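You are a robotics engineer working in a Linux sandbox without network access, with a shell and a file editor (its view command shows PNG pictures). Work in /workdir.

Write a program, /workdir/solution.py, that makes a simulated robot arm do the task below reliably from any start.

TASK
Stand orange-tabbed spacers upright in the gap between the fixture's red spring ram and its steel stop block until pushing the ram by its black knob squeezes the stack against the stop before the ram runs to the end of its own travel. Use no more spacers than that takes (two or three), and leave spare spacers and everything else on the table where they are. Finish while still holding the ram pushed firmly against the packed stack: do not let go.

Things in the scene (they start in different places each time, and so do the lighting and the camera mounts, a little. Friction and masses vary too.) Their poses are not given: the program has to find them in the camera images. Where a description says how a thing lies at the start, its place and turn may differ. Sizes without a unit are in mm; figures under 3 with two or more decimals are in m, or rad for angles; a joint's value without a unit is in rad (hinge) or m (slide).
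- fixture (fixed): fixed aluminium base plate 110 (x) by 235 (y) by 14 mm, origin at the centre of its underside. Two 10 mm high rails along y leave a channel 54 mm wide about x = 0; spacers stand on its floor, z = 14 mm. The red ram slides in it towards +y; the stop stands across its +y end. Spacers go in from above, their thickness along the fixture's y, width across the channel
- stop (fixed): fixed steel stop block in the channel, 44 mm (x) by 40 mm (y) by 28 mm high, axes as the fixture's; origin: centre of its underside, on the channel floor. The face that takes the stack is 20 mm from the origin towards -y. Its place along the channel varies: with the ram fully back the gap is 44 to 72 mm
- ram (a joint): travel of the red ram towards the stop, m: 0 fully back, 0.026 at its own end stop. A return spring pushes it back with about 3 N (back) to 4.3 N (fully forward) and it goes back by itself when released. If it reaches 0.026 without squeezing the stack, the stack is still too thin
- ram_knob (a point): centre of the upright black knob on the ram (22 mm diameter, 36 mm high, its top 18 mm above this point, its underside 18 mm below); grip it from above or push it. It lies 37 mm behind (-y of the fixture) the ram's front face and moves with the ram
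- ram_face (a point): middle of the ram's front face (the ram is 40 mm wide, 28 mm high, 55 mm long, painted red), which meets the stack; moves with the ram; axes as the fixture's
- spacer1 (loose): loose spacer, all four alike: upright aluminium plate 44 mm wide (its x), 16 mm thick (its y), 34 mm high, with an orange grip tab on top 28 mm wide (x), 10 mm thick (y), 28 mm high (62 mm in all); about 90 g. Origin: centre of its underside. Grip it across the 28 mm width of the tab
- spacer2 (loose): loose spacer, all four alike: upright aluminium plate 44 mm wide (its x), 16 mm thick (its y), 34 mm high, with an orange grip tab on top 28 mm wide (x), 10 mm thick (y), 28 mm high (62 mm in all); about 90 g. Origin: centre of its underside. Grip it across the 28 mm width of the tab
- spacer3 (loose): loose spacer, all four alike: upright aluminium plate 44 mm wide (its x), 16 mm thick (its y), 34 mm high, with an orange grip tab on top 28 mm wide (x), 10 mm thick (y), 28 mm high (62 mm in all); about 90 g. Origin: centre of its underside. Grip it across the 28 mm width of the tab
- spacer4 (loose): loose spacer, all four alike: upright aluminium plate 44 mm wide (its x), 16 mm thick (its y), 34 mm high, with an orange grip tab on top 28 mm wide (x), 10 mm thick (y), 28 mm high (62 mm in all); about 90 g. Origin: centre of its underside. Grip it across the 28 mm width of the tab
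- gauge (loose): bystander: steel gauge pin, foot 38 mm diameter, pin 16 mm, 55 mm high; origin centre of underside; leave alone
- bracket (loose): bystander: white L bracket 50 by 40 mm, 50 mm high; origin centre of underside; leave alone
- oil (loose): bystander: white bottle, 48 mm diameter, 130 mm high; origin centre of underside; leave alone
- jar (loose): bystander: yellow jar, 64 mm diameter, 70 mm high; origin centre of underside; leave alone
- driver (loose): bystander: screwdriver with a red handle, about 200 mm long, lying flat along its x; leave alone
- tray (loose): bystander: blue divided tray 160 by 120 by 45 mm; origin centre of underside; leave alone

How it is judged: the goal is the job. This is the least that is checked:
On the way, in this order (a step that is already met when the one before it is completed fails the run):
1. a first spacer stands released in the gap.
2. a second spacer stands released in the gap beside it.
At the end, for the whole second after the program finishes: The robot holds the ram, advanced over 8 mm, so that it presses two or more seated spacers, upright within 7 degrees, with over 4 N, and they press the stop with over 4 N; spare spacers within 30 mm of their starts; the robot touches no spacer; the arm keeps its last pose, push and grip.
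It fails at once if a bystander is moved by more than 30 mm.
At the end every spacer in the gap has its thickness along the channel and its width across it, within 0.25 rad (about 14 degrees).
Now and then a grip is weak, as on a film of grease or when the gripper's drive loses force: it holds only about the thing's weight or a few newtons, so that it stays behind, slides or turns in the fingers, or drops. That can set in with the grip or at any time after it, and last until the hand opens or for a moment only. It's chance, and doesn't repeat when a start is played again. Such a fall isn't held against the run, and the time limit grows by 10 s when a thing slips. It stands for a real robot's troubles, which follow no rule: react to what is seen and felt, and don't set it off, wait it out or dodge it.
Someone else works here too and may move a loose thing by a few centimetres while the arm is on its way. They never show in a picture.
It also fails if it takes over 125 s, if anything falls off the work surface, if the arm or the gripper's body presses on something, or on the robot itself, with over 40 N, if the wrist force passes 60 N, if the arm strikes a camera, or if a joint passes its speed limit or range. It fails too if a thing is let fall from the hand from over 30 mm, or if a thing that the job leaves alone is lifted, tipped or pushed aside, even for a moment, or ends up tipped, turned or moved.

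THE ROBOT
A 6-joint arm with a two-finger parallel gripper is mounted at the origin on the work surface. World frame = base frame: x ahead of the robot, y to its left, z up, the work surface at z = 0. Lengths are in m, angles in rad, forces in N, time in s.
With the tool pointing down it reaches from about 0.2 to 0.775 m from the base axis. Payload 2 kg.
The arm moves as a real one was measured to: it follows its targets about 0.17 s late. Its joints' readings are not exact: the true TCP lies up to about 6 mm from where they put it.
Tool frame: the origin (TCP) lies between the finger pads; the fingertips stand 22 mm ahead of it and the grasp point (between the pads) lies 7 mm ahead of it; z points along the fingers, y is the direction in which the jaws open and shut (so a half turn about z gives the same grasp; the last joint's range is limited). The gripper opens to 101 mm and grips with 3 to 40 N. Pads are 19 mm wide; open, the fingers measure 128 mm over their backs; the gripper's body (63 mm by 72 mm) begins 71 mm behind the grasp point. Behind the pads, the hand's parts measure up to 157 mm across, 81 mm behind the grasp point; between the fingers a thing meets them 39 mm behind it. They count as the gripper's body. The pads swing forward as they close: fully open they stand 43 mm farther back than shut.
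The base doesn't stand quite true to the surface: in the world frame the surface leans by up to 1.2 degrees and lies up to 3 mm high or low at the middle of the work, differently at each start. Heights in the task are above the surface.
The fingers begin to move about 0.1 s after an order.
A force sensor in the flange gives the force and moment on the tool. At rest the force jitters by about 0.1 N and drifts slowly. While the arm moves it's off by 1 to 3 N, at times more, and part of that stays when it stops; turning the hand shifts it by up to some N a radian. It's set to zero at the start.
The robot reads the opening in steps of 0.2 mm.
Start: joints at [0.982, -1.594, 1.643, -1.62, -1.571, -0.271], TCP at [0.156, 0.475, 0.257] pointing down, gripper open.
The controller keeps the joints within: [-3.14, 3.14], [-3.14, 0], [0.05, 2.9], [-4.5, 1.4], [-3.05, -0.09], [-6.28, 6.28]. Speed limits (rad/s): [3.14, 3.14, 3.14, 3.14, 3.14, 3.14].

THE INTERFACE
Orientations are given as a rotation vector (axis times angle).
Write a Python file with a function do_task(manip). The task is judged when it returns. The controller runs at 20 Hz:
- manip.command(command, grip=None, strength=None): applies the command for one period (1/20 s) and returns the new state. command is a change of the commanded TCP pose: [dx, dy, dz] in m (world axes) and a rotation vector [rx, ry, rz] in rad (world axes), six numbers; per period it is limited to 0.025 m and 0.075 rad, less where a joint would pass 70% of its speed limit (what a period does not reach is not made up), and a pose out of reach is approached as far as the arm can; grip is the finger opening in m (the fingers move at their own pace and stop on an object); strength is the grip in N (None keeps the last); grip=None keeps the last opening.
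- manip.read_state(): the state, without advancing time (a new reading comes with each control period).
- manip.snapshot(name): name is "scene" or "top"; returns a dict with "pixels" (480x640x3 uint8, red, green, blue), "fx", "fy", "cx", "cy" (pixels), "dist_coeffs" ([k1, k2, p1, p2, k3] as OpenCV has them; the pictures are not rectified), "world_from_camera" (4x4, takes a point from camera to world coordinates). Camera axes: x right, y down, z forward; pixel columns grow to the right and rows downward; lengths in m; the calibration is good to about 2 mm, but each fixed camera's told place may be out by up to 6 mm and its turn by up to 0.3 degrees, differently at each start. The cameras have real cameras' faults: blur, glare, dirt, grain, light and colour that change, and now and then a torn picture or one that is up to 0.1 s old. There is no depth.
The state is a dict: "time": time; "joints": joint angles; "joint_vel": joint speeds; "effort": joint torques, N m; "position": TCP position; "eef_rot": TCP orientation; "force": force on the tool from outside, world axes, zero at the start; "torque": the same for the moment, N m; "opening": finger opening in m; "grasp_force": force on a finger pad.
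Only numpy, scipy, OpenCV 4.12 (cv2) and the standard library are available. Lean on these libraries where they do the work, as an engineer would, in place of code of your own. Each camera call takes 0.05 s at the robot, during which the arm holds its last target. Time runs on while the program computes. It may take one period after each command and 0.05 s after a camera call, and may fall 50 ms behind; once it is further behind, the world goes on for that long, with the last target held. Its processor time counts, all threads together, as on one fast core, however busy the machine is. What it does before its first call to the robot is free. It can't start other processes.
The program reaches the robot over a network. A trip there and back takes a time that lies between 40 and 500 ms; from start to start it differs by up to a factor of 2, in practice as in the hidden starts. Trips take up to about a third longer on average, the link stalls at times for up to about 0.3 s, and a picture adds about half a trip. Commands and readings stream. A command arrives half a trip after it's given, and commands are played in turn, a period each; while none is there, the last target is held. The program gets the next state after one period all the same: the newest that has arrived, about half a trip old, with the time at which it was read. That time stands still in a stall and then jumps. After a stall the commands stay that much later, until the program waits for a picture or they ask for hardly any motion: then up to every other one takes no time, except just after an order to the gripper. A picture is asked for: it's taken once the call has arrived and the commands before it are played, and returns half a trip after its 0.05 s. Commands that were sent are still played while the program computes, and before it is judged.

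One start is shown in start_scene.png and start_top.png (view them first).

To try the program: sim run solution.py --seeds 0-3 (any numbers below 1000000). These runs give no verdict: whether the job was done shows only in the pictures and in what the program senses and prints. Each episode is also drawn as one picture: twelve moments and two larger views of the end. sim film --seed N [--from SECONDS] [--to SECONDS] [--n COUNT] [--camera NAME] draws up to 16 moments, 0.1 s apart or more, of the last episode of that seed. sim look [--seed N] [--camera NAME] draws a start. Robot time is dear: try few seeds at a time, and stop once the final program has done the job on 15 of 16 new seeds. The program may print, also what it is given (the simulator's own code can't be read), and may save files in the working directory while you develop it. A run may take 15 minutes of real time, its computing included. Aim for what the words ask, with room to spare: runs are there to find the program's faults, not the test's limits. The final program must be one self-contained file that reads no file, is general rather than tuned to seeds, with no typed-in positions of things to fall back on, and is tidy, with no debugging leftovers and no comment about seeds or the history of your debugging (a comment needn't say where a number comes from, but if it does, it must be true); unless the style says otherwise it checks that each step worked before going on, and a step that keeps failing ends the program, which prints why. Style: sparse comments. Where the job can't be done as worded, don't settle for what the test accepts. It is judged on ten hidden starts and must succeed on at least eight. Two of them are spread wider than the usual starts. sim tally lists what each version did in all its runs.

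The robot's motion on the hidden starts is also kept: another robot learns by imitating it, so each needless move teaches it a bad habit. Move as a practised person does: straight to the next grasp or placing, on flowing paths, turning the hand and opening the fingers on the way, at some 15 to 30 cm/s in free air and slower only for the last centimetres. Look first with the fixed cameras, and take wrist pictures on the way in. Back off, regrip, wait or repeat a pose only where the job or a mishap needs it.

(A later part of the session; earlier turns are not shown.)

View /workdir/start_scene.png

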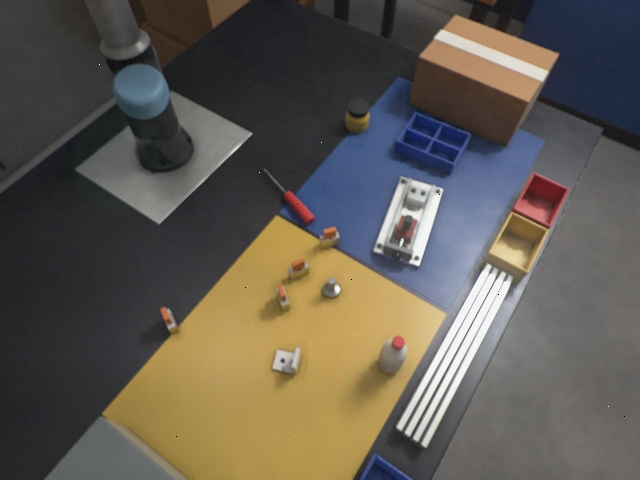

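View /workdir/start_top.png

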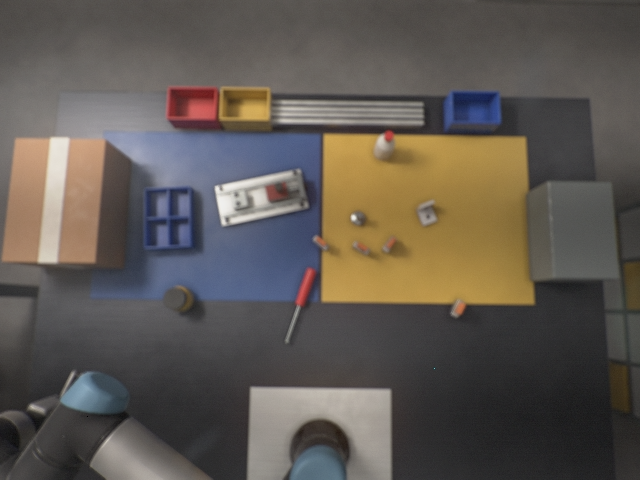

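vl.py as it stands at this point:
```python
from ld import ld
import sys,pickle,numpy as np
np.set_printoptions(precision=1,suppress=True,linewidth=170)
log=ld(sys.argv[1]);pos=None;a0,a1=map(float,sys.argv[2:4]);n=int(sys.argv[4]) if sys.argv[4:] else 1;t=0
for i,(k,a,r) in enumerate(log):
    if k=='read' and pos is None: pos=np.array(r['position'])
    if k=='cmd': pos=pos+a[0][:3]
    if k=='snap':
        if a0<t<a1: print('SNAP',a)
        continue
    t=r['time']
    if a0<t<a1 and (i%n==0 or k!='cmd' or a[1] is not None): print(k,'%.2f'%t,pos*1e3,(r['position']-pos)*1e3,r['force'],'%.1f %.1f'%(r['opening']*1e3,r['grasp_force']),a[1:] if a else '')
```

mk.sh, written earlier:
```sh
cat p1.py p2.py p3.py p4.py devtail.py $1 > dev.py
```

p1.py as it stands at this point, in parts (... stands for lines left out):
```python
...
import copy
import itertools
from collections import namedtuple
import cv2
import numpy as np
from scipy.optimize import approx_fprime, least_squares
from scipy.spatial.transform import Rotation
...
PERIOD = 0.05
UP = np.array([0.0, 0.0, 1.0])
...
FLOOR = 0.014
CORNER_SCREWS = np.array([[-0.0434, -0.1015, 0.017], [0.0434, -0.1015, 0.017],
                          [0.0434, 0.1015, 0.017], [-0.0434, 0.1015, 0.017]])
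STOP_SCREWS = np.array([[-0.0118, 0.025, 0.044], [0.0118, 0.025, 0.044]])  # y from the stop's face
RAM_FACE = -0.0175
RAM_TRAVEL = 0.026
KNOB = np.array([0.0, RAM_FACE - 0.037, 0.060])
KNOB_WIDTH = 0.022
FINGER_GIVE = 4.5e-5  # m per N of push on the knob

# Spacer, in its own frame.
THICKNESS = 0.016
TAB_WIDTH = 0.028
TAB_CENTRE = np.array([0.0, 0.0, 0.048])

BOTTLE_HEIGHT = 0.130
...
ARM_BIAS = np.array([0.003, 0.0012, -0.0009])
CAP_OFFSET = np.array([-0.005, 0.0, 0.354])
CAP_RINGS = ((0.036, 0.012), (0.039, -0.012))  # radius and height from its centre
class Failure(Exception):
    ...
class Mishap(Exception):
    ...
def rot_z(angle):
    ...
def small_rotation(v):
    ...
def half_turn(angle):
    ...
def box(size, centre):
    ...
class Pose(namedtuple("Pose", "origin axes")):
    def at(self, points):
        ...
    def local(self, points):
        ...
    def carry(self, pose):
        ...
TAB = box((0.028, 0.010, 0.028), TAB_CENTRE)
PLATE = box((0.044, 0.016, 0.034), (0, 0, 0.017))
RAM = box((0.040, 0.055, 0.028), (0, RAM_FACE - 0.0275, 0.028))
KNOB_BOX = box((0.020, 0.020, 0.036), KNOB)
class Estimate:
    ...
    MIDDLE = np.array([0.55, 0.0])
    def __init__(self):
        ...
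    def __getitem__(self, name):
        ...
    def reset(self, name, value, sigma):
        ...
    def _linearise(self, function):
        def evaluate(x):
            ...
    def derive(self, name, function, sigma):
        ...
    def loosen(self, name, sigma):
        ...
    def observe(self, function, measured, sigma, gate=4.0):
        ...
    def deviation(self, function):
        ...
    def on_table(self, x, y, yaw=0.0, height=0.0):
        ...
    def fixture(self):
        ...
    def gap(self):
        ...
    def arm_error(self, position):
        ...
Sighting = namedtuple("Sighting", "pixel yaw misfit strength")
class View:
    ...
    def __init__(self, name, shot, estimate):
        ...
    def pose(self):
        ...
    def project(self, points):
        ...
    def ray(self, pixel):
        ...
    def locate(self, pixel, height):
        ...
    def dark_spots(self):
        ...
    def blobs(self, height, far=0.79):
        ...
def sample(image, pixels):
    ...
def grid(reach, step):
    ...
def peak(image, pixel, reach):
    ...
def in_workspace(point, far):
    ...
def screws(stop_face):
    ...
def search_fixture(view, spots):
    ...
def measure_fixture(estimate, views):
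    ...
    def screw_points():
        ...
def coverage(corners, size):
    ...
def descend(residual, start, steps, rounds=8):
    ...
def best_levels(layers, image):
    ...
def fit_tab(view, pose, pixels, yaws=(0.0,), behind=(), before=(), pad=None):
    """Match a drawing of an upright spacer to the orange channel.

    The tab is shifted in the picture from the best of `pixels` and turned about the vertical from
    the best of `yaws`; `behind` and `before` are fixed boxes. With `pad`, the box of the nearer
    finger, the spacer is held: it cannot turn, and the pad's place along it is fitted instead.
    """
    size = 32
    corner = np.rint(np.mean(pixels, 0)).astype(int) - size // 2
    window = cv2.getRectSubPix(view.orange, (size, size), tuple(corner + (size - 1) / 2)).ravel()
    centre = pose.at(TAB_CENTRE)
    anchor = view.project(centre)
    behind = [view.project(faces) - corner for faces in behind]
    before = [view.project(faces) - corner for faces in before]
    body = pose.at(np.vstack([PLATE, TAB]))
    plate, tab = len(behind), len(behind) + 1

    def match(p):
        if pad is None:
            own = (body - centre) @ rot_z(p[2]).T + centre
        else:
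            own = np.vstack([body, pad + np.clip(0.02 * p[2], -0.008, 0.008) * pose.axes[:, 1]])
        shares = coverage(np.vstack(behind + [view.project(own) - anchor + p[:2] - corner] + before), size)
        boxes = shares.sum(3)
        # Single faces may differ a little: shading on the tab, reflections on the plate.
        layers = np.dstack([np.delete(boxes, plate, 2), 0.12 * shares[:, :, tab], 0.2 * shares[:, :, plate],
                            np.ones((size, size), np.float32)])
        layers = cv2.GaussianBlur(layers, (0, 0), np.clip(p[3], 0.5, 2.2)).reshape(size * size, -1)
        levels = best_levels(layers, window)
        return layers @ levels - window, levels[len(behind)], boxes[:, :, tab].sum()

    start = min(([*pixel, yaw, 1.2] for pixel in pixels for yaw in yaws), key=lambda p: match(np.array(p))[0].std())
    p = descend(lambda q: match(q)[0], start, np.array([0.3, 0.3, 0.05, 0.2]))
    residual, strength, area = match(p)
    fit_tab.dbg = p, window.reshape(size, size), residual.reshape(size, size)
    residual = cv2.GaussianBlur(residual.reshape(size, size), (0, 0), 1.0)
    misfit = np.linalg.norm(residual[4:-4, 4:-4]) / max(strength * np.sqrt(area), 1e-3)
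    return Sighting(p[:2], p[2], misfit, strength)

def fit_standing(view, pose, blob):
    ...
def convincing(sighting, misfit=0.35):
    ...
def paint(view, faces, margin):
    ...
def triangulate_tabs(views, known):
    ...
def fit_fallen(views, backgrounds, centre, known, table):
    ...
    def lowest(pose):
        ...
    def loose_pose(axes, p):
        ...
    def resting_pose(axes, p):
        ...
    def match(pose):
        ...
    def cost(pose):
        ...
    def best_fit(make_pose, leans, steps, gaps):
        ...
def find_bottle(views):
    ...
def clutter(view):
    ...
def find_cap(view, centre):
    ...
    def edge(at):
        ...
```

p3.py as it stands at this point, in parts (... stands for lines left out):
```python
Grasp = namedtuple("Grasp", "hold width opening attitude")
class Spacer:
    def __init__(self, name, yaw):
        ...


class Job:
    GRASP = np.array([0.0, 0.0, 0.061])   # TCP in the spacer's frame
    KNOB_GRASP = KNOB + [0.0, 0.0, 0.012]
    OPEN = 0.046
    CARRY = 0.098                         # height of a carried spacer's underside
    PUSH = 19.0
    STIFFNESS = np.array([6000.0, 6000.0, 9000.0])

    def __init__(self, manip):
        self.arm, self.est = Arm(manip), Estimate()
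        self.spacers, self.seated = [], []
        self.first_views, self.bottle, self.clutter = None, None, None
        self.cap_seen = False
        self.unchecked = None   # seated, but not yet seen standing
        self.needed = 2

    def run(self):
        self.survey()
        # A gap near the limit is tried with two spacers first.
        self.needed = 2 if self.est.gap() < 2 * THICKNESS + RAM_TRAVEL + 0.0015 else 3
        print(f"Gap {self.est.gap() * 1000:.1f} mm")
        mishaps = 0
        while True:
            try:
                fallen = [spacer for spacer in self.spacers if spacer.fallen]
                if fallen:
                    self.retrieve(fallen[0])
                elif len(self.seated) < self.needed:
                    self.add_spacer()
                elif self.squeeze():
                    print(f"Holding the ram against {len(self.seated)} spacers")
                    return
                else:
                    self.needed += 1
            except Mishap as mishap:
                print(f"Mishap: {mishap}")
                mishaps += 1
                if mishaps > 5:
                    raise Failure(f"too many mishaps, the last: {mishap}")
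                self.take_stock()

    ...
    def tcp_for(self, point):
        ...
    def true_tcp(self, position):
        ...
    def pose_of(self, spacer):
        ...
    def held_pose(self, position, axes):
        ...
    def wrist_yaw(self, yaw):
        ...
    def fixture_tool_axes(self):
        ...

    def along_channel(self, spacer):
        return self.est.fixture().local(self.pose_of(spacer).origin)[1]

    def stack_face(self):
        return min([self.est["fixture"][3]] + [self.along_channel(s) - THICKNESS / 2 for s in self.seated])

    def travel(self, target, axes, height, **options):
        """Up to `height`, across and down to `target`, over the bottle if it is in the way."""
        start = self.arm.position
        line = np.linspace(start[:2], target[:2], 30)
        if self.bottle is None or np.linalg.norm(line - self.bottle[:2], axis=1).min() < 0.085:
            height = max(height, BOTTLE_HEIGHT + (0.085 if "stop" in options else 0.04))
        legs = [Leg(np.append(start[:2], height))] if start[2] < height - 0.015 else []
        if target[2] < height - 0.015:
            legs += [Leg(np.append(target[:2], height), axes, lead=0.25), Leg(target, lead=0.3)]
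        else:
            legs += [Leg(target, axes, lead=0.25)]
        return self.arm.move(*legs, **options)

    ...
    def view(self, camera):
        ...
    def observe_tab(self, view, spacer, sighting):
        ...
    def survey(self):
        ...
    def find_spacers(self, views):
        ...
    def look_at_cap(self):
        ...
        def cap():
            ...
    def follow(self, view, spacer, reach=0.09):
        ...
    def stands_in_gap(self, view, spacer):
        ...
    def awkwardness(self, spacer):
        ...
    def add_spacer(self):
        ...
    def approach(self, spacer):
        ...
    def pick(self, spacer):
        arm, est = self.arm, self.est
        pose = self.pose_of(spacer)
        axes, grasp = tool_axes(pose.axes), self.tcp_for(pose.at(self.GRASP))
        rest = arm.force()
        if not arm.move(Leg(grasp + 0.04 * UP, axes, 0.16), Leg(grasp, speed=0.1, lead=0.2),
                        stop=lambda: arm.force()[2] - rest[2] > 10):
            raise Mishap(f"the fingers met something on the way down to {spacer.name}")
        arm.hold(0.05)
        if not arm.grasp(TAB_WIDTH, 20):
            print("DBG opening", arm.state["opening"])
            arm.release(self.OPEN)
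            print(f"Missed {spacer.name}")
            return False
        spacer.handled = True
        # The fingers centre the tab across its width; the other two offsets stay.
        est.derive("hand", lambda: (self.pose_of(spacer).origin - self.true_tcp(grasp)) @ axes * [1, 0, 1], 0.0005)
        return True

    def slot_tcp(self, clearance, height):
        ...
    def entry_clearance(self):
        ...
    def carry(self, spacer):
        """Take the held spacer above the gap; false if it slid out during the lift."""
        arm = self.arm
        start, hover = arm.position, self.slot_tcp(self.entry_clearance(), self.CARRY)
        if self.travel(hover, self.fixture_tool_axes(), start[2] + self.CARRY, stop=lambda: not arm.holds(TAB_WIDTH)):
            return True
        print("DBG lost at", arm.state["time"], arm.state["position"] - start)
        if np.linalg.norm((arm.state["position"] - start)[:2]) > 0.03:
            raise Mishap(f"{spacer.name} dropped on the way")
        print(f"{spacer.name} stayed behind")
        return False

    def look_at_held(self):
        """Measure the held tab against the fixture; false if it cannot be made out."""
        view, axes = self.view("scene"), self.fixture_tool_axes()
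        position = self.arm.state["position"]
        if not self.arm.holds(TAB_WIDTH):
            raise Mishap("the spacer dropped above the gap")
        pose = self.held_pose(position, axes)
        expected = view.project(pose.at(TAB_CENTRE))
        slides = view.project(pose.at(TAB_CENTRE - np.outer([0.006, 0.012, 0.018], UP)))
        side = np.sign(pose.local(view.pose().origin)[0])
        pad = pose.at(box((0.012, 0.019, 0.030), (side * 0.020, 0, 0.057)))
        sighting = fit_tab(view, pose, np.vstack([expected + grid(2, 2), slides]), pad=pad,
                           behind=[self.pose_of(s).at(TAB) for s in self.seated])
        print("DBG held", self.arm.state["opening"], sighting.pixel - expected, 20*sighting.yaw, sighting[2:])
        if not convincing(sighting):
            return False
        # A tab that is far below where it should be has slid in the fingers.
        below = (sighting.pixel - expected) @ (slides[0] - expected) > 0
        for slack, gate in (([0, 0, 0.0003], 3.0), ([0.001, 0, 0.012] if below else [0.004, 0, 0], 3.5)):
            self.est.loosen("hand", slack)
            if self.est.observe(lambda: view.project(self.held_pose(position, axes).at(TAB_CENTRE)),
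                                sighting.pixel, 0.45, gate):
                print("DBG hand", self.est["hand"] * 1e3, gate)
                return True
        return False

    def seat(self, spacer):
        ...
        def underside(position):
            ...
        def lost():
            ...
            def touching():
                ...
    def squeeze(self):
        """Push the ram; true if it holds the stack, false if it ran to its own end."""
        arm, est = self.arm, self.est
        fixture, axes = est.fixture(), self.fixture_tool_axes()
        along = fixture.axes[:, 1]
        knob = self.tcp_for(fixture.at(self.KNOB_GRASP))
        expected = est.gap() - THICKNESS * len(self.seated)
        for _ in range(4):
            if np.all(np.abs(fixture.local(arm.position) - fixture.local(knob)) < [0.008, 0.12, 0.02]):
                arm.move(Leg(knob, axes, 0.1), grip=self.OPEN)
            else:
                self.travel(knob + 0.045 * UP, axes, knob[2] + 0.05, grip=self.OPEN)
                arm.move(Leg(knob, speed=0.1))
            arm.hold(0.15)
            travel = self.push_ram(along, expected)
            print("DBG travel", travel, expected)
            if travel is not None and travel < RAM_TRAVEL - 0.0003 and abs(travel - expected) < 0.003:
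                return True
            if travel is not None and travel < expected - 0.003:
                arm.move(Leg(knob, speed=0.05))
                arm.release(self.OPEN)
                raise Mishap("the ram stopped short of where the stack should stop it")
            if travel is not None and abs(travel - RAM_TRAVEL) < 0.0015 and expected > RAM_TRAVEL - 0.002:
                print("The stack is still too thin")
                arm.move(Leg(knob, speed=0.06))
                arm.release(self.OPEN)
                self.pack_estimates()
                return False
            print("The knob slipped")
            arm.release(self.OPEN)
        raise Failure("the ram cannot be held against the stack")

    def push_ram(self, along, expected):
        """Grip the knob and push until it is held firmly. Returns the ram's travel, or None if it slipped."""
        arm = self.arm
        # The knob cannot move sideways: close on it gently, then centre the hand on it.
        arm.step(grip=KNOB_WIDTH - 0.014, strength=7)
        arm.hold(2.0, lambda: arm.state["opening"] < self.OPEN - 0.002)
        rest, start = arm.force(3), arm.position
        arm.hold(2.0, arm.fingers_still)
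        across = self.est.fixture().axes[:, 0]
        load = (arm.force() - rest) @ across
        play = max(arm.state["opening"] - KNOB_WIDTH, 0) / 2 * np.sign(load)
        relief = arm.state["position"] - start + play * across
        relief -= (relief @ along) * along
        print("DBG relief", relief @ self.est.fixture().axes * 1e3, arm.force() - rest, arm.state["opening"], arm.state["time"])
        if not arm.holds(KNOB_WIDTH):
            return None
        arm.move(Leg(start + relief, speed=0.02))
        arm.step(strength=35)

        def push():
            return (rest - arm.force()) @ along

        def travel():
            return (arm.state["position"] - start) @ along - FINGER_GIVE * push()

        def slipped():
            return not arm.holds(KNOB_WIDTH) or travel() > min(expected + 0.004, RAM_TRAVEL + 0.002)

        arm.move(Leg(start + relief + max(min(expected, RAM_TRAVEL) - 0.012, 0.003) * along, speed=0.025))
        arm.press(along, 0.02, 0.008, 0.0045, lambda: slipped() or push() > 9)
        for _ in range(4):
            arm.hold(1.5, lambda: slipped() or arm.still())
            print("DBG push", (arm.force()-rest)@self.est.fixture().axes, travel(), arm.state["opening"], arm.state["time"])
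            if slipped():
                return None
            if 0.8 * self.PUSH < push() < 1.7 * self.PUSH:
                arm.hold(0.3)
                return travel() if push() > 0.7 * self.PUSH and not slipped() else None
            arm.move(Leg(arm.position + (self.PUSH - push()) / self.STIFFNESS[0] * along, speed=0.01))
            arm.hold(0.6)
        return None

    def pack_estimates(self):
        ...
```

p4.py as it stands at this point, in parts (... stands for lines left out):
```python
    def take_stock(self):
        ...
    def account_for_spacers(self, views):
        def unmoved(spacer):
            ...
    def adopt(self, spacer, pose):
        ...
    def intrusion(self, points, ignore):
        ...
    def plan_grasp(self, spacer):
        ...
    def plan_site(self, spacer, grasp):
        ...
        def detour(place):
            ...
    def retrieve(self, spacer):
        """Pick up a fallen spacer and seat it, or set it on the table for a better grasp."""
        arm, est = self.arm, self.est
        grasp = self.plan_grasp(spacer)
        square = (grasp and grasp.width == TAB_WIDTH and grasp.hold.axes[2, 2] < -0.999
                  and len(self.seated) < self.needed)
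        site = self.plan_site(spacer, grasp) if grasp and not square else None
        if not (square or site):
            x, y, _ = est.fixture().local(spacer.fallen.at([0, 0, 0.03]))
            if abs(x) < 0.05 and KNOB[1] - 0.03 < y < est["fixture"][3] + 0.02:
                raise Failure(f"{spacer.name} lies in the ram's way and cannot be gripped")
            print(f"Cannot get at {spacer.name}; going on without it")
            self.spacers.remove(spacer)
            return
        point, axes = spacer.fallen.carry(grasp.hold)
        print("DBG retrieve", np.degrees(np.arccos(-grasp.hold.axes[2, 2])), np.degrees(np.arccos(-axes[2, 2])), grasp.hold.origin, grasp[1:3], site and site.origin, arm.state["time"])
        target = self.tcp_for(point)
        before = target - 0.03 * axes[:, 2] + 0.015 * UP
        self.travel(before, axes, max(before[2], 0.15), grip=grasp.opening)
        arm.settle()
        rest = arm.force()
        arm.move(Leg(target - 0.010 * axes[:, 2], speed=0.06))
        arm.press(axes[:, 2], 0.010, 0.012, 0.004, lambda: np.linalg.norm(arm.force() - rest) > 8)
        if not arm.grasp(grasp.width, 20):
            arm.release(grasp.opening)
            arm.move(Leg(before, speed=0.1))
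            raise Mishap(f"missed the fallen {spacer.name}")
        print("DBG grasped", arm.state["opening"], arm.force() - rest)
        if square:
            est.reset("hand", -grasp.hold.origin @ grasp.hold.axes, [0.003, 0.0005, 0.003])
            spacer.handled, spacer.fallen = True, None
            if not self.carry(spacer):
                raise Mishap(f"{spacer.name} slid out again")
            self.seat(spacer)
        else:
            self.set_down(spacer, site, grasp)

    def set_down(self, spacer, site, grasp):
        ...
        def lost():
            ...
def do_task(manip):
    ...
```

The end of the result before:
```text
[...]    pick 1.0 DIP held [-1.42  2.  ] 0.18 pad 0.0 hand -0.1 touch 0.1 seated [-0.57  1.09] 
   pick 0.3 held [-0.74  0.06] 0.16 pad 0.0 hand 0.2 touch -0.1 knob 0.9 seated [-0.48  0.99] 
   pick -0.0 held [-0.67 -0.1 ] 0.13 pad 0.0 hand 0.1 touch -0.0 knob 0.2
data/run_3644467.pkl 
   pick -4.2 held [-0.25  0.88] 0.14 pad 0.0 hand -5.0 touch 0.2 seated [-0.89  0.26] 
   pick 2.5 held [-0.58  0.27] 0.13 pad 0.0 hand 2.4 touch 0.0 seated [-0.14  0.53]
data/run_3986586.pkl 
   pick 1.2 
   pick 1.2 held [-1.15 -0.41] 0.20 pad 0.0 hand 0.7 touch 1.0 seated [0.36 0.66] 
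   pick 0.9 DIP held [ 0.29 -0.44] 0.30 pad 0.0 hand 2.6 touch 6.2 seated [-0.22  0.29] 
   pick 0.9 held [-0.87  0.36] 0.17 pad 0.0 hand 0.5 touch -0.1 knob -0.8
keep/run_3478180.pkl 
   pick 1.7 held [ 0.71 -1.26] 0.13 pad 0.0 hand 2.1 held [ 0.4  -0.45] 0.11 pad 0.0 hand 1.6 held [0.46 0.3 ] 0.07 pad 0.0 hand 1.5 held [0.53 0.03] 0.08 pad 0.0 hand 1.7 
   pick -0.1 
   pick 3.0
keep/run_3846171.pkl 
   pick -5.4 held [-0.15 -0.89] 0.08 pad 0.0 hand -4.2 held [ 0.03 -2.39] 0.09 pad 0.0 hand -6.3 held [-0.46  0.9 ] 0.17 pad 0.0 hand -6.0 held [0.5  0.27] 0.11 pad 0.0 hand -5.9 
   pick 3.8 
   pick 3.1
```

```bash
cd /workdir; python3 - <<'E'
import re
s=open('p1.py').read()
s=re.sub(r'ARM_BIAS = .*','ARM_BIAS = np.array([0.004, 0.0014, -0.0015])',s,1)
s=re.sub(r'CAP_OFFSET = .*','CAP_OFFSET = np.array([-0.0056, 0.0, 0.353])',s,1)
s=s.replace("FINGER_GIVE = 4.5e-5","FINGER_GIVE = 3.5e-5")
s=s.replace("own = np.vstack([body, pad + np.clip(0.02 * p[2], -0.008, 0.008) * pose.axes[:, 1]])","own = np.vstack([body, pad])")
s=s.replace("""With `pad`, the box of the nearer
    finger, the spacer is held: it cannot turn, and the pad's place along it is fitted instead.""","""With `pad`, the box of the nearer
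    finger, the spacer is held: it cannot turn, and the pad shifts with it.""")
s=s.replace("    fit_tab.dbg = p, window.reshape(size, size), residual.reshape(size, size)\n","")
open('p1.py','w').write(s)
s=open('p3.py').read()
s=s.replace('''    PUSH = 19.0
    STIFFNESS = np.array([6000.0, 6000.0, 9000.0])
''','''    GRIP = 14.0                           # light, so that a tab gives way in a hard touchdown
    PUSH = 20.0
    STIFFNESS = 6000.0                    # of the arm along the channel, N/m
''').replace("self.STIFFNESS[0]","self.STIFFNESS").replace("arm.grasp(TAB_WIDTH, 20)","arm.grasp(TAB_WIDTH, self.GRIP)")
s=s.replace("RAM_TRAVEL + 0.0015 else 3","RAM_TRAVEL + 0.001 else 3")
a=s.index("    def travel(self, target");b=s.index("        legs = [Leg(np.append(start")
s=s[:a]+'''    def travel(self, target, axes, height, grip=None, stop=None, loaded=False):
        """Up to `height`, across and down to `target`, over the bottle if it is in the way."""
        start = self.arm.position
        berth, overhead = (0.06, 0.085) if loaded else (0.075, 0.04)
        line = np.linspace(start[:2], target[:2], 40)
        if self.bottle is None or np.linalg.norm(line - self.bottle[:2], axis=1).min() < berth:
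            height = max(height, BOTTLE_HEIGHT + overhead)
'''+s[b:]
s=s.replace("self.arm.move(*legs, **options)","self.arm.move(*legs, grip=grip, stop=stop)")
s=s.replace("start[2] + self.CARRY, stop=lambda: not arm.holds(TAB_WIDTH)):","max(start[2] + 0.06, hover[2]),\n                       stop=lambda: not arm.holds(TAB_WIDTH), loaded=True):")
a=s.index("    def look_at_held");b=s.index("    # Ram")
s=s[:a]+'''    def note_slips(self):
        """A dip in the pads' force means the tab may have slid. True if there was a new one."""
        forces = [state["grasp_force"] for state in self.arm.history[self.grip_checked:]]
        self.grip_checked = len(self.arm.history)
        if min(forces, default=np.inf) > 0.6 * self.GRIP:
            return False
        print("The grip weakened")
        self.est.loosen("hand", [0.0015, 0, 0.007])
        return True

    def look_at_held(self):
        """Measure the held tab against the fixture; false if it cannot be made out."""
        view, axes = self.view("scene"), self.fixture_tool_axes()
        position = self.arm.state["position"]
        if not self.arm.holds(TAB_WIDTH):
            raise Mishap("the spacer dropped above the gap")
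        if not self.arm.arrived(0.0008):
            print("DBG not arrived")
            return False
        self.note_slips()
        pose = self.held_pose(position, axes)
        side = np.sign(pose.local(view.pose().origin))
        # Squeezed between dark pads, the tab looks shifted away from the nearer one.
        apparent = TAB_CENTRE + side * [-0.0015, 0.0006, 0]
        expected = view.project(pose.at(apparent))
        slides = view.project(pose.at(apparent - np.outer([0.006, 0.012, 0.018], UP)))
        pad = pose.at(box((0.012, 0.019, 0.030), (side[0] * 0.020, 0, 0.057)))
        sighting = fit_tab(view, pose, np.vstack([expected + grid(2, 2), slides]), pad=pad,
                           behind=[self.pose_of(s).at(TAB) for s in self.seated])
        print("DBG held", self.arm.state["opening"], sighting.pixel - expected, sighting[2:])
        if not convincing(sighting, 0.4):
            return False
        # A tab that is far below where it should be has slid in the fingers.
        below = (sighting.pixel - expected) @ (slides[0] - expected) > 0
        for slack, gate in (([0, 0, 0.0003], 2.5), ([0.001, 0, 0.012] if below else [0.004, 0, 0], 3.5)):
            self.est.loosen("hand", slack)
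            if self.est.observe(lambda: view.project(self.held_pose(position, axes).at(apparent)),
                                sighting.pixel, 0.25 + 1.5 * sighting.misfit, gate):
                print("DBG hand", self.est["hand"] * 1e3, gate)
                return True
        return False

    def underside(self, position):
        """Height in the fixture of the held spacer's underside with the TCP at `position`."""
        return self.est.fixture().local(self.held_pose(position, self.fixture_tool_axes()).origin)[2]

    def lower(self, slow_from):
        """Lower the held spacer into the gap until it touches. Returns the TCP at the touch."""
        arm, clearance = self.arm, self.entry_clearance()
        rest, mark = arm.force(), len(arm.history)

        def stopped(force):
            return not arm.holds(TAB_WIDTH) or arm.force()[2] - rest[2] > force

        arm.move(Leg(self.slot_tcp(clearance, self.CARRY - 0.012), speed=0.12),
                 Leg(self.slot_tcp(clearance, slow_from + 0.008), speed=0.14, lead=0.2),
                 Leg(self.slot_tcp(clearance, slow_from), speed=0.03, lead=0.15), stop=lambda: stopped(8))
        touched = arm.press(-UP, slow_from + 0.004, 0.006, 0.0028, lambda: stopped(3.5))
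        if not arm.holds(TAB_WIDTH):
            raise Mishap("the spacer dropped into the gap")
        if not touched:
            raise Failure("the floor of the gap was not felt")
        touch = arm.state["position"]
        for state in reversed(arm.history[mark:]):
            if state["force"][2] - rest[2] < 3:
                break
            touch = state["position"]
        if not arm.arrived(0.0035):
            arm.hold(1.0, arm.still)
        return touch

    def seat(self, spacer):
        arm, est = self.arm, self.est
        slow_from = FLOOR
        for _ in range(3):
            arm.hold(0.25)
            if not any(self.look_at_held() for _ in range(4)):
                raise Failure("the held spacer cannot be made out above the gap")
            doubt = est.deviation(lambda: self.underside(arm.position))[0]
            touch = self.lower(max(slow_from, FLOOR + max(doubt, 3 * doubt - 0.003)))
            print("DBG touch %.2f+-%.2f" % (self.underside(touch) * 1e3, doubt * 1e3), arm.state["position"] - touch, arm.state["time"])
            if self.underside(touch) < FLOOR + 0.007:
                break
            print(f"{spacer.name} touched down too high")
            slow_from = min(self.underside(touch) + 0.003, FLOOR + 0.04)
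            est.loosen("hand", [0.002, 0.001, 0.004])
            arm.move(Leg(self.slot_tcp(self.entry_clearance(), self.CARRY), speed=0.15))
        else:
            raise Failure(f"{spacer.name} does not go down into the gap")
        self.note_slips()
        if not est.observe(lambda: self.underside(touch), FLOOR, 0.0004, 3.0):
            est.loosen("hand", [0, 0, 0.01])
            est.observe(lambda: self.underside(touch), FLOOR, 0.0004)
        # Take the load off and, if another spacer may follow, close up to the stack.
        final = np.append(touch[:2], arm.state["position"][2] + 0.0005)
        if est.gap() > THICKNESS * (len(self.seated) + 1) + RAM_TRAVEL - 0.002:
            final[:2] = self.slot_tcp(0.0015, FLOOR)[:2]
        arm.move(Leg(final, speed=0.025))
        arm.release(self.OPEN)
        est.derive(spacer.name, lambda: self.held_pose(final, self.fixture_tool_axes()).origin[:2], 0.0005)
        spacer.yaw = self.wrist_yaw(est["fixture"][2])
        self.seated.append(spacer)
        self.unchecked = spacer

'''+s[b:]
s=s.replace("        start, hover = arm.position, self.slot_tcp(self.entry_clearance(), self.CARRY)\n","        start, hover = arm.position, self.slot_tcp(self.entry_clearance(), self.CARRY)\n        self.grip_checked = len(arm.history) + 2\n")
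s=s.replace("        self.needed = 2\n","        self.grip_checked = 0   # readings up to here have been checked for slips\n        self.needed = 2\n")
s=s.replace('max(arm.state["opening"] - KNOB_WIDTH, 0) / 2','max(arm.state["opening"] - KNOB_WIDTH + 0.001, 0) / 2')
s=s.replace("travel < RAM_TRAVEL - 0.0003","travel < RAM_TRAVEL - 0.00035")
open('p3.py','w').write(s)
s=open('p4.py').read()
s=s.replace("arm.grasp(grasp.width, 20)","arm.grasp(grasp.width, self.GRIP if square else 30)")
open('p4.py','w').write(s)
E
cat > x2.py <<'E'
_cmd=_Rec.command
PLAN={3710520:(1,'dist',.11),3977690:(2,'dist',.17),3415932:(2,'hover',0),3927635:(1,'dist',.05),3472235:(1,'hover',0),3846171:(1,'dist',.22)}
def _c(s,c,grip=None,strength=None):
    d=s.__dict__;d.setdefault('k',0);d['pos']=d.get('pos',0)+np.array(c[:3])
    if strength==Job.GRIP: d['k']+=1;d['p0']=d['pos'].copy();d['snaps']=0
    if s.log and s.log[-1][0]=='read': d['snaps']=d.get('snaps',0)+1
    n,kind,x=PLAN.get(int(s.n[9:-4]),(0,0,0))
    if n and d['k']==n and 'cnt' not in d and ((kind=='dist' and np.linalg.norm((d['pos']-d['p0'])[:2])>x) or (kind=='hover' and np.linalg.norm((d['pos']-d['p0'])[:2])>.1 and not np.any(c))):
        d['cnt']=0;grip=.033;print('INJECT')
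    elif 'cnt' in d:
        d['cnt']+=1
        if d['cnt']==6: grip=.014
    return _cmd(s,c,grip,strength)
_Rec.command=_c
E
cat > r.sh <<'E'
sim run $1 --seeds $2 | sed 's/np.float64//g; s/\(\.[0-9]\{4\}\)[0-9]*/\1/g; s/(forces smoothed.*limit)//'
E
sh mk.sh x2.py; sh r.sh dev.py 9,10,11,13,15 | grep -v "DBG cost \|DBG cap\|DBG hand"
```

```text
seed 9: ran (63.03 s, 1.48 s of it while the program computed)
  peaks : {'wrist_N': 34.84, 'joint_speed': 0.44}; upsets: ['spacer1 was moved 22 mm at 38.4 s']
  printed:
    data/run_3710520.pkl
    Gap 69.9 mm
    DBG look 0.4 mm -3.4 deg ((0.1536), (45.3688))
    INJECT
    DBG lost at 7.7583 [0.0951 0.212  0.0962]
    Mishap: spacer 4 dropped on the way
    DBG look 0.2 mm -0.1 deg ((0.0678), (47.2492))
    DBG look 0.1 mm 0.1 deg ((0.0631), (43.5760))
    DBG look 0.2 mm 0.0 deg ((0.0901), (40.5817))
    DBG costs 6302639.9619 6291480.2146 0.9982
    DBG fallen [488.771   92.8054  26.69  ] Pose(origin=array([0.4846, 0.0432, 0.0225]), axes=array([[-0.0077, -0.9996,  0.0286],
           [-0.004 ,  0.0286,  0.9996],
           [-1.    ,  0.0076, -0.0043]])) 23.7571
    Found spacer 4 fallen
    DBG retrieve 59.9999 30.2437 [-0.0135  0.      0.0559] (0.01, 0.0279) [0.445  0.0795 0.0007] 11.2917
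    DBG grasped 0.0085 [-0.4428 -0.3884  2.4718]
    DBG set down [ 0.      0.     -0.0064]
    Stood spacer 4 up again
    DBG look 2.8 mm 9.8 deg ((0.1536), (34.8918))
    DBG held 0.0271 [ 0.7144 -0.2929] ((0.3055), (26.5923))
    DBG touch 14.30+-1.32 [0. 0. 0.] 35.7167
    DBG seated scene [-0.3416 -0.1312 -0.0041] 1.0579 ((0.3096), (21.8023))
    DBG look 0.2 mm 0.3 deg ((0.0653), (47.0114))
    DBG held 0.0273 [ 0.4174 -1.2216] ((0.2417), (29.6629))
    DBG touch 13.17+-1.54 [ 0.0002  0.     -0.0001] 45.3833
    DBG seated scene [ 0.7811  3.38   -0.0038] 12.9923 ((0.2105), (41.7395))
    DBG look 22.0 mm -0.4 deg ((0.0671), (42.0341))
    DBG held 0.0273 [-0.2738  0.7877] ((0.2365), (27.6347))
    DBG touch 13.40+-0.92 [ 0.0001  0.     -0.0001] 55.175
    DBG relief [ 0.0516 -0.      0.0993] [-0.154   0.437   1.8828] 0.0207 57.2333
    DBG push [ -2.8506 -27.3972   4.0371] 0.0216 0.0195 61.175
    DBG travel 0.0216 0.0218
    Holding the ram against 3 spacers
    end time 61.4833
seed 10: ran (66.12 s, 1.45 s of it while the program computed)
  peaks : {'wrist_N': 33.42, 'joint_speed': 0.51}
  printed:
    data/run_3977690.pkl
    Gap 47.9 mm
    DBG look 0.3 mm -0.0 deg ((0.0835), (44.0705))
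    DBG held 0.0273 [0.6008 0.8016] ((0.2021), (37.2842))
    DBG touch 14.94+-1.33 [ 0.0001  0.     -0.0001] 10.2583
    DBG seated scene [-0.2736 -0.8209 -0.0106] -2.4087 ((0.0997), (47.1072))
    DBG look 0.3 mm 2.4 deg ((0.1134), (41.8142))
    INJECT
    Mishap: the spacer dropped above the gap
    DBG look 0.4 mm -2.0 deg ((0.0821), (39.3543))
    DBG look 0.4 mm -0.7 deg ((0.0826), (33.4817))
    DBG seated top [ 0.9809  1.0334 -0.0103] 0.7227 ((0.0470), (70.6785))
    DBG costs 2020557.3589 1936245.7179 0.9582
    DBG fallen [405.7849  37.278   17.3452] Pose(origin=array([ 0.4369, -0.0028,  0.0099]), axes=array([[-0.7443,  0.0107, -0.6679],
           [-0.6679, -0.0076,  0.7443],
           [ 0.0029,  1.    ,  0.0128]])) 45.2655
    Found spacer 4 fallen
    DBG retrieve 75.0 14.2457 [0.     0.0177 0.0508] (0.028, 0.046) [ 0.4569 -0.02    0.0096] 20.375
    DBG grasped 0.0255 [-0.0651 -0.309   0.9745]
    DBG set down [0.0001 0.     0.    ]
    Mishap: spacer 4 had to be laid down in a freer place
    DBG look 0.5 mm -1.5 deg ((0.0836), (39.0891))
    DBG look 0.5 mm -0.7 deg ((0.0754), (33.8836))
    DBG seated top [ 0.3774  0.2088 -0.0107] 1.0373 ((0.0404), (69.6892))
    DBG costs 1700633.6387 1668772.0902 0.9812
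    DBG fallen [458.7379  31.0877  10.8092] Pose(origin=array([ 0.4557, -0.0197,  0.0097]), axes=array([[-0.9995,  0.0117,  0.0324],
           [ 0.0324, -0.0061,  0.9995],
           [ 0.0119,  1.    ,  0.0058]])) 53.1875
    Found spacer 4 fallen
    DBG retrieve 52.5000 37.1683 [0.     0.0145 0.0565] (0.028, 0.046) [ 0.4568 -0.02    0.0016] 37.5917
    DBG grasped 0.0259 [-0.6208  0.1889  0.974 ]
    DBG set down [0.    0.    0.001]
    Stood spacer 4 up again
    DBG look 5.2 mm -3.1 deg ((0.1154), (42.6031))
    DBG held 0.0276 [-0.155 -0.033] ((0.1606), (42.9310))
    DBG touch 13.66+-1.22 [ 0.0002 -0.     -0.0001] 58.925
    DBG relief [-0.4875 -0.      0.0926] [-6.9517  1.3115  6.4125] 0.0207 60.9667
    DBG push [ -5.4533 -26.848    7.2717] 0.0158 0.0197 64.2667
    DBG travel 0.0159 0.0159
    Holding the ram against 2 spacers
    end time 64.5667
seed 11: ran (26.02 s, 0.8 s of it while the program computed)
  peaks : {'wrist_N': 28.25, 'joint_speed': 0.35}
  printed:
    data/run_3415932.pkl
    Gap 48.5 mm
    DBG look 0.4 mm -0.0 deg ((0.0519), (54.1641))
    DBG held 0.0273 [-1.3796 -2.0166] ((0.0981), (40.0553))
    DBG touch 12.65+-1.51 [ 0.0002 -0.     -0.0001] 10.3833
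    DBG seated scene [14.8047 -0.0381 -0.0022] 60.5537 ((0.7118), (8.6361))
    DBG seated top [-1.338  -0.7111 -0.0022] -0.5207 ((0.2216), (12.4698))
    Mishap: spacer 1 is not seen where it was put
    DBG seated top [-1.0473 -1.7379 -0.0022] 0.9726 ((0.0738), (57.2811))
    DBG look 0.4 mm -1.3 deg ((0.0747), (50.5857))
    DBG look 0.2 mm 0.2 deg ((0.0976), (42.3637))
    DBG look 0.5 mm -0.7 deg ((0.0965), (46.5582))
    DBG look 0.5 mm -1.3 deg ((0.0889), (50.1181))
    INJECT
    The grip weakened
    DBG held 0.0328 [-10.8844   2.6207] ((59969.0409), (-1.0744))
    The grip weakened
    DBG held 0.0328 [-11.1874   2.16  ] ((63477.5945), (-0.8109))
    The grip weakened
    DBG held 0.0328 [-11.1804   1.99  ] ((62650.8085), (-0.6978))
    The grip weakened
    DBG held 0.0328 [-11.1688   1.8694] ((63200.1177), (-0.7019))
    Stopped: the held spacer cannot be made out above the gap
    end time 24.625
seed 13: ran (62.12 s, 2.68 s of it while the program computed)
  peaks : {'wrist_N': 35.53, 'joint_speed': 0.5}; upsets: ['spacer1 was moved 32 mm at 4.4 s']
  printed:
    data/run_3927635.pkl
    Gap 70.7 mm
    DBG look 0.4 mm 0.9 deg ((0.0964), (39.2304))
    INJECT
    DBG lost at 8.6083 [-0.0364  0.18    0.099 ]
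    Mishap: spacer 4 dropped on the way
    DBG look 0.5 mm -0.2 deg ((0.0749), (44.4551))
    DBG look 0.2 mm -0.6 deg ((0.0961), (37.9897))
    DBG costs 827625.8505 826536.4044 0.9986
    DBG fallen [560.1827 -49.2495  59.8051] Pose(origin=array([ 0.558 , -0.0443,  0.0004]), axes=array([[-0.4466, -0.8947,  0.006 ],
           [ 0.8947, -0.4466, -0.0025],
           [ 0.005 ,  0.0042,  1.    ]])) 44.8794
    DBG costs inf 1214198.3001 0.0
    DBG fallen [ 448.2261 -313.0692   64.4455] Pose(origin=array([ 0.459 , -0.3336,  0.0118]), axes=array([[-0.4346, -0.8673, -0.2428],
           [ 0.7461, -0.4977,  0.4423],
           [-0.5044,  0.0111,  0.8634]])) 43.8851
    Found spacer 2 fallen
    Found spacer 4 standing
    DBG retrieve 0.0 30.2971 [0.     0.     0.0593] (0.028, 0.046) None 12.4083
    DBG grasped 0.0289 [0.0027 0.5981 1.951 ]
    DBG lost at 20.2833 [ 0.0013 -0.0014  0.0028]
    spacer 2 stayed behind
    Mishap: spacer 2 slid out again
    DBG look 0.4 mm 0.1 deg ((0.0708), (44.9994))
    DBG look 0.2 mm -0.7 deg ((0.1002), (38.2776))
    DBG costs 860532.2493 1024701.4621 1.1907
    DBG fallen [558.1372 -44.8299  51.9782] Pose(origin=array([ 0.558 , -0.0443,  0.0004]), axes=array([[-0.441 , -0.8975,  0.006 ],
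           [ 0.8975, -0.441 , -0.0026],
           [ 0.005 ,  0.0042,  1.    ]])) 45.8465
    DBG costs 1012905.5659 1125094.7542 1.1107
    DBG fallen [ 452.4806 -324.5396   47.8628] Pose(origin=array([ 0.4534, -0.325 ,  0.0005]), axes=array([[-0.4888, -0.8724,  0.0061],
           [ 0.8724, -0.4888, -0.0023],
           [ 0.005 ,  0.0042,  1.    ]])) 47.3626
    Found spacer 2 standing
    Found spacer 4 standing
    DBG look 0.3 mm 0.1 deg ((0.1017), (40.5503))
    DBG held 0.0273 [0.121  0.3981] ((0.1483), (41.6134))
    DBG touch 15.25+-1.38 [ 0.0001  0.     -0.0001] 33.825
    DBG seated scene [ 1.362  -2.1855 -0.0048] -6.1000 ((0.2118), (33.7504))
    DBG look 0.4 mm -1.7 deg ((0.0816), (46.7353))
    DBG held 0.0273 [-0.1507 -0.2551] ((0.1070), (42.9780))
    DBG touch 14.02+-1.48 [ 0.0002 -0.     -0.0001] 44.2333
    DBG seated scene [ 2.6032  1.3226 -0.0054] -3.4859 ((0.3019), (34.7711))
    DBG look 0.5 mm 0.0 deg ((0.0763), (44.8474))
    DBG held 0.0273 [-0.0118 -0.373 ] ((0.1604), (39.2690))
    DBG touch 14.29+-0.73 [ 0.0001 -0.     -0.0001] 53.825
    DBG relief [-0.3564 -0.      0.0205] [-5.743   0.5483  5.6532] 0.0207 56.0083
    DBG push [ -8.6879 -31.4673  13.9685] 0.0224 0.0197 60.175
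    DBG travel 0.0224 0.0227
    Holding the ram against 3 spacers
    end time 60.475
seed 15: ran (12.16 s, 0.49 s of it while the program computed)
  peaks : {'wrist_N': 5.48, 'joint_speed': 0.41}
  printed:
    data/run_3472235.pkl
    Gap 47.6 mm
    DBG look 0.1 mm 0.4 deg ((0.0592), (64.7890))
    INJECT
    The grip weakened
    DBG held 0.0328 [ 1.9441 -5.4998] ((138627.2185), (-18.5655))
    The grip weakened
    DBG held 0.0328 [ 1.4801 -4.829 ] ((139835.6761), (-17.1875))
    The grip weakened
    DBG held 0.0328 [ 1.5892 -4.6935] ((137119.5736), (-16.9367))
    The grip weakened
    DBG held 0.0328 [ 1.5221 -4.8501] ((141127.3999), (-17.9501))
    Stopped: the held spacer cannot be made out above the gap
    end time 10.7167
seed 9 drawn, picture: /workdir/pics/film_36_9.png
seed 10 drawn, picture: /workdir/pics/film_36_10.png
seed 11 drawn, picture: /workdir/pics/film_36_11.png
seed 13 drawn, picture: /workdir/pics/film_36_13.png
seed 15 drawn, picture: /workdir/pics/film_36_15.png
5 run
<stdin>:3: DeprecationWarning: 'count' is passed as positional argument
<stdin>:4: DeprecationWarning: 'count' is passed as positional argument
```

```bash
cd /workdir; sim film --seed 9 --from 10 --to 34 --n 16; python3 vl.py data/run_3710520.pkl 7 36 10 | cut -c1-100
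```

View /workdir/pics/film_36_10.png

```text
picture: /workdir/pics/part_1_9.png
cmd 7.17 [483.6  90.7 160. ] [-42.9 -98.2  -0.1] [-0.2  0.6 -1.7] 27.1 16.2 (None, None)
cmd 7.22 [489.1 103.  160. ] [-43.  -98.6  -0. ] [ 0.3  0.3 -1.5] 27.6 7.2 (0.014, None)
cmd 7.67 [535.3 207.1 160. ] [-40.3 -92.8   0.3] [-0.7  0.3  0.1] 14.7 0.0 (None, None)
cmd 7.82 [538.  213.1 160. ] [-26.6 -61.9   0.3] [ 0.3  1.4 -1.3] 14.0 0.0 (0.046, None)
cmd 8.17 [537.7 212.9 174.4] [ -1.2  -3.5 -14.4] [-0.4  1.1  0. ] 20.0 0.0 (None, None)
cmd 8.67 [444.4 176.  200. ] [85.  33.5 -9.1] [1.4 1.5 0.1] 46.0 0.0 (None, None)
cmd 9.17 [319.7 126.6 200. ] [100.1  39.2   0.9] [ 0.4  2.1 -0.4] 46.0 0.0 (None, None)
cmd 9.66 [251.   99.4 200. ] [46.3 17.6  1.1] [ 0.1  0.6 -0.1] 46.0 0.0 (None, None)
cmd 10.16 [251.   99.4 200. ] [0.4 0.1 0.1] [ 0.  1. -0.] 46.0 0.0 (None, None)
SNAP top
read 10.92 [251.   99.4 200. ] [ 0. -0. -0.] [-0.1  1.1 -0.2] 46.0 0.0 
SNAP scene
read 11.29 [251.   99.4 200. ] [ 0. -0. -0.] [ 0.2  0.7 -0.1] 46.0 0.0 
cmd 11.97 [251.4  99.4 199.9] [-0.4 -0.   0.1] [ 0.2  0.6 -0.4] 46.0 0.0 (0.027999999999999997, None
cmd 12.37 [325.9 102.8 183.8] [-72.9  -3.4  15.8] [-0.5  0.9  0.3] 33.6 0.0 (None, None)
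cmd 12.87 [460.2 109.  154.4] [-107.6   -6.4   24.8] [-0.6  0.6  0.3] 28.1 0.0 (None, None)
cmd 13.37 [482.5 110.   78.8] [-10.2  -0.7  63. ] [0.2 0.6 0.8] 28.1 0.0 (None, None)
cmd 13.87 [482.5 110.   78.3] [-0.1 -0.   1.1] [ 0.2  0.9 -0.2] 28.1 0.0 (None, None)
cmd 14.36 [482.5 109.8  77.7] [0.  0.2 0.7] [ 0.6  0.4 -0.1] 28.1 0.0 (None, None)
cmd 14.87 [482.2 101.6  51.4] [ 0.3  6.5 20.9] [0.5 0.9 0.6] 28.1 0.0 (None, None)
cmd 15.37 [482.1  99.8  45.9] [0.  0.7 2.2] [-0.1  0.9 -0.1] 28.1 0.0 (None, None)
cmd 15.87 [482.   97.7  42.2] [0.1 1.6 2.7] [0.2 0.9 0. ] 28.1 0.0 (None, None)
cmd 16.35 [481.9  95.6  38.6] [0.1 1.7 2.9] [-0.4  0.8 -0. ] 28.1 0.0 (None, None)
cmd 16.86 [481.9  94.9  37.4] [0.  0.3 0.6] [-0.1  0.5 -0.1] 28.1 0.0 (0.0, 30)
cmd 17.37 [481.9  94.9  37.4] [ 0.2 -0.1  0.2] [0.  0.2 2.4] 8.5 27.3 (None, None)
cmd 17.86 [481.9  94.9 109.1] [ -0.3  -0.  -66.8] [-0.   0.3 -2.8] 8.5 26.9 (None, None)
cmd 18.37 [479.8  93.2 197.3] [  2.5   1.8 -69.4] [-0.5  0.3 -1.5] 8.5 26.9 (None, None)
cmd 18.87 [459.9  77.3 200. ] [15.2 12.4 -3. ] [ 0.3  2.3 -0.9] 8.5 26.9 (None, None)
cmd 19.37 [448.3  68.  200. ] [ 7.6  7.3 -1.9] [ 0.   0.1 -0.7] 8.5 26.9 (None, None)
cmd 19.86 [440.9  62.1 197.4] [3.7 5.  0.9] [ 0.4  1.8 -1.2] 8.5 26.9 (None, None)
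cmd 20.36 [440.9  62.1 111. ] [ 0.3 -0.2 72.4] [-0.5  1.  -1.1] 8.5 27.0 (None, None)
cmd 20.87 [440.9  62.1  78.3] [ 0.1 -0.2 16.6] [ 0.2  0.4 -1.5] 8.5 27.0 (None, None)
cmd 21.37 [440.9  62.1  78.3] [-0. -0.  0.] [-0.4  0.3 -1.7] 8.5 27.0 (None, None)
cmd 21.86 [440.9  62.1  69.7] [-0.  -0.   8.5] [-0.2 -0.  -1.8] 8.5 27.0 (None, None)
cmd 22.37 [440.9  62.1  66.1] [-0.1  0.   1.4] [ 0.3  0.1 -1.5] 8.5 27.0 (None, None)
cmd 22.86 [440.9  62.1  63. ] [-0.  -0.   2.5] [ 0.1 -0.3 -1.1] 8.5 27.0 (None, None)
cmd 23.37 [440.9  62.1  59.9] [-0.  -0.   2.4] [ 0.2  0.2 -1.4] 8.5 27.0 (None, None)
cmd 23.86 [440.9  62.1  56.9] [-0.  -0.   2.4] [-0.3 -0.4 -1.5] 8.5 27.0 (None, None)
cmd 24.36 [440.9  62.1  53.9] [-0.  -0.   2.4] [ 0.2 -0.3 -1.2] 8.5 27.0 (None, None)
cmd 24.87 [440.9  62.1  50.9] [-0.  -0.   2.4] [ 0.   0.5 -1.2] 8.5 27.0 (None, None)
cmd 25.36 [441.   62.2  51.9] [ 0.5  0.2 -0.6] [-2.3 -3.6 27.7] 8.5 29.4 (None, None)
cmd 25.40 [441.   62.2  51.9] [ 0.6  0.2 -0.7] [-2.9 -4.1 32.2] 8.5 29.8 (0.03, None)
cmd 25.86 [441.   58.   56.7] [-0.   4.2 -4.9] [-0.4 -0.1 -0.2] 26.2 0.0 (None, None)
cmd 26.36 [441.1  27.6  93.4] [ -0.1  23.1 -28.3] [ 0.6  0.6 -0.5] 29.9 0.0 (None, None)
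cmd 26.87 [441.1  27.6 122.6] [ -0.3   0.4 -25.4] [ 0.   0.3 -1.1] 29.9 0.0 (None, None)
cmd 27.37 [441.1  27.6 149.5] [ -1.2   0.4 -22.3] [ 0.1 -0.8 -0.1] 29.9 0.0 (None, None)
cmd 27.52 [441.1  27.7 150. ] [ -1.2   0.2 -13.2] [-0.6  0.1 -0. ] 29.9 0.0 (0.046, None)
cmd 27.86 [438.6  38.9 145.6] [  2.3 -11.    3.7] [-0.5  0.5 -0.8] 35.0 0.0 (None, None)
cmd 28.35 [433.1  64.1 135.7] [  4.6 -21.    8.2] [-0.1  1.1 -0.6] 46.0 0.0 (None, None)
cmd 28.87 [427.6  89.3 125.8] [  4.5 -20.2   7.9] [-1.6  1.3 -0.9] 46.0 0.0 (None, None)
SNAP scene
read 29.57 [426.2  95.7 123.3] [ 0.1 -0.3  0.1] [-2.2  1.9 -0.1] 46.0 0.0 
cmd 29.66 [427.2  94.4 121.9] [-1.   1.1  1.5] [-1.9  1.8  0.2] 46.0 0.0 (None, None)
cmd 30.18 [440.8  78.3  78.9] [-7.5  9.2 34.8] [-1.4  3.6  0.7] 46.0 0.0 (None, None)
cmd 30.52 [440.8  78.3  63.3] [-0.1  0.3 20.1] [-3.3  2.7 -0.4] 46.0 0.0 (0.014, 14.0)
cmd 30.67 [440.8  78.3  63.3] [-0.   0.   7.5] [-2.4  2.8 -0.7] 46.0 0.0 (None, None)
cmd 31.18 [440.8  78.3  76.1] [  0.3  -0.  -12.4] [-3.7  3.4  6.7] 27.8 12.5 (None, None)
cmd 31.68 [446.9  86.9 160. ] [ -5.8  -8.7 -57.4] [-2.7  3.4 -2.6] 27.8 12.8 (None, None)
cmd 32.17 [483.4 138.5 160. ] [-28.5 -40.6  -0.5] [-2.2  3.6 -1.5] 27.8 12.8 (None, None)
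cmd 32.67 [520.5 190.9 160. ] [-29.1 -41.3   0. ] [-1.   2.5 -2. ] 27.1 16.6 (None, None)
cmd 33.17 [540.9 219.7 160. ] [-12.6 -18.    0. ] [ 0.4  0.3 -1.1] 27.1 16.6 (None, None)
SNAP scene
read 33.77 [540.9 219.7 160. ] [-0.1 -0.1 -0.1] [-0.1  0.5 -1. ] 27.1 16.6 
cmd 34.02 [540.2 218.5 141.4] [ 0.7  1.2 18.5] [-0.4  0.6 -1.2] 27.1 16.6 (None, None)
cmd 34.51 [539.6 218.2  82.6] [ 0.6  0.3 45.3] [-0.4  1.5 -1.3] 27.1 16.6 (None, None)
cmd 35.02 [539.6 218.1  77.2] [-0.1 -0.   3.1] [ 0.1  0.8 -1.7] 27.1 16.6 (None, None)
cmd 35.51 [539.6 218.1  74.8] [-0.1 -0.   2.1] [-0.2  0.3 -0.8] 27.1 16.6 (None, None)
```

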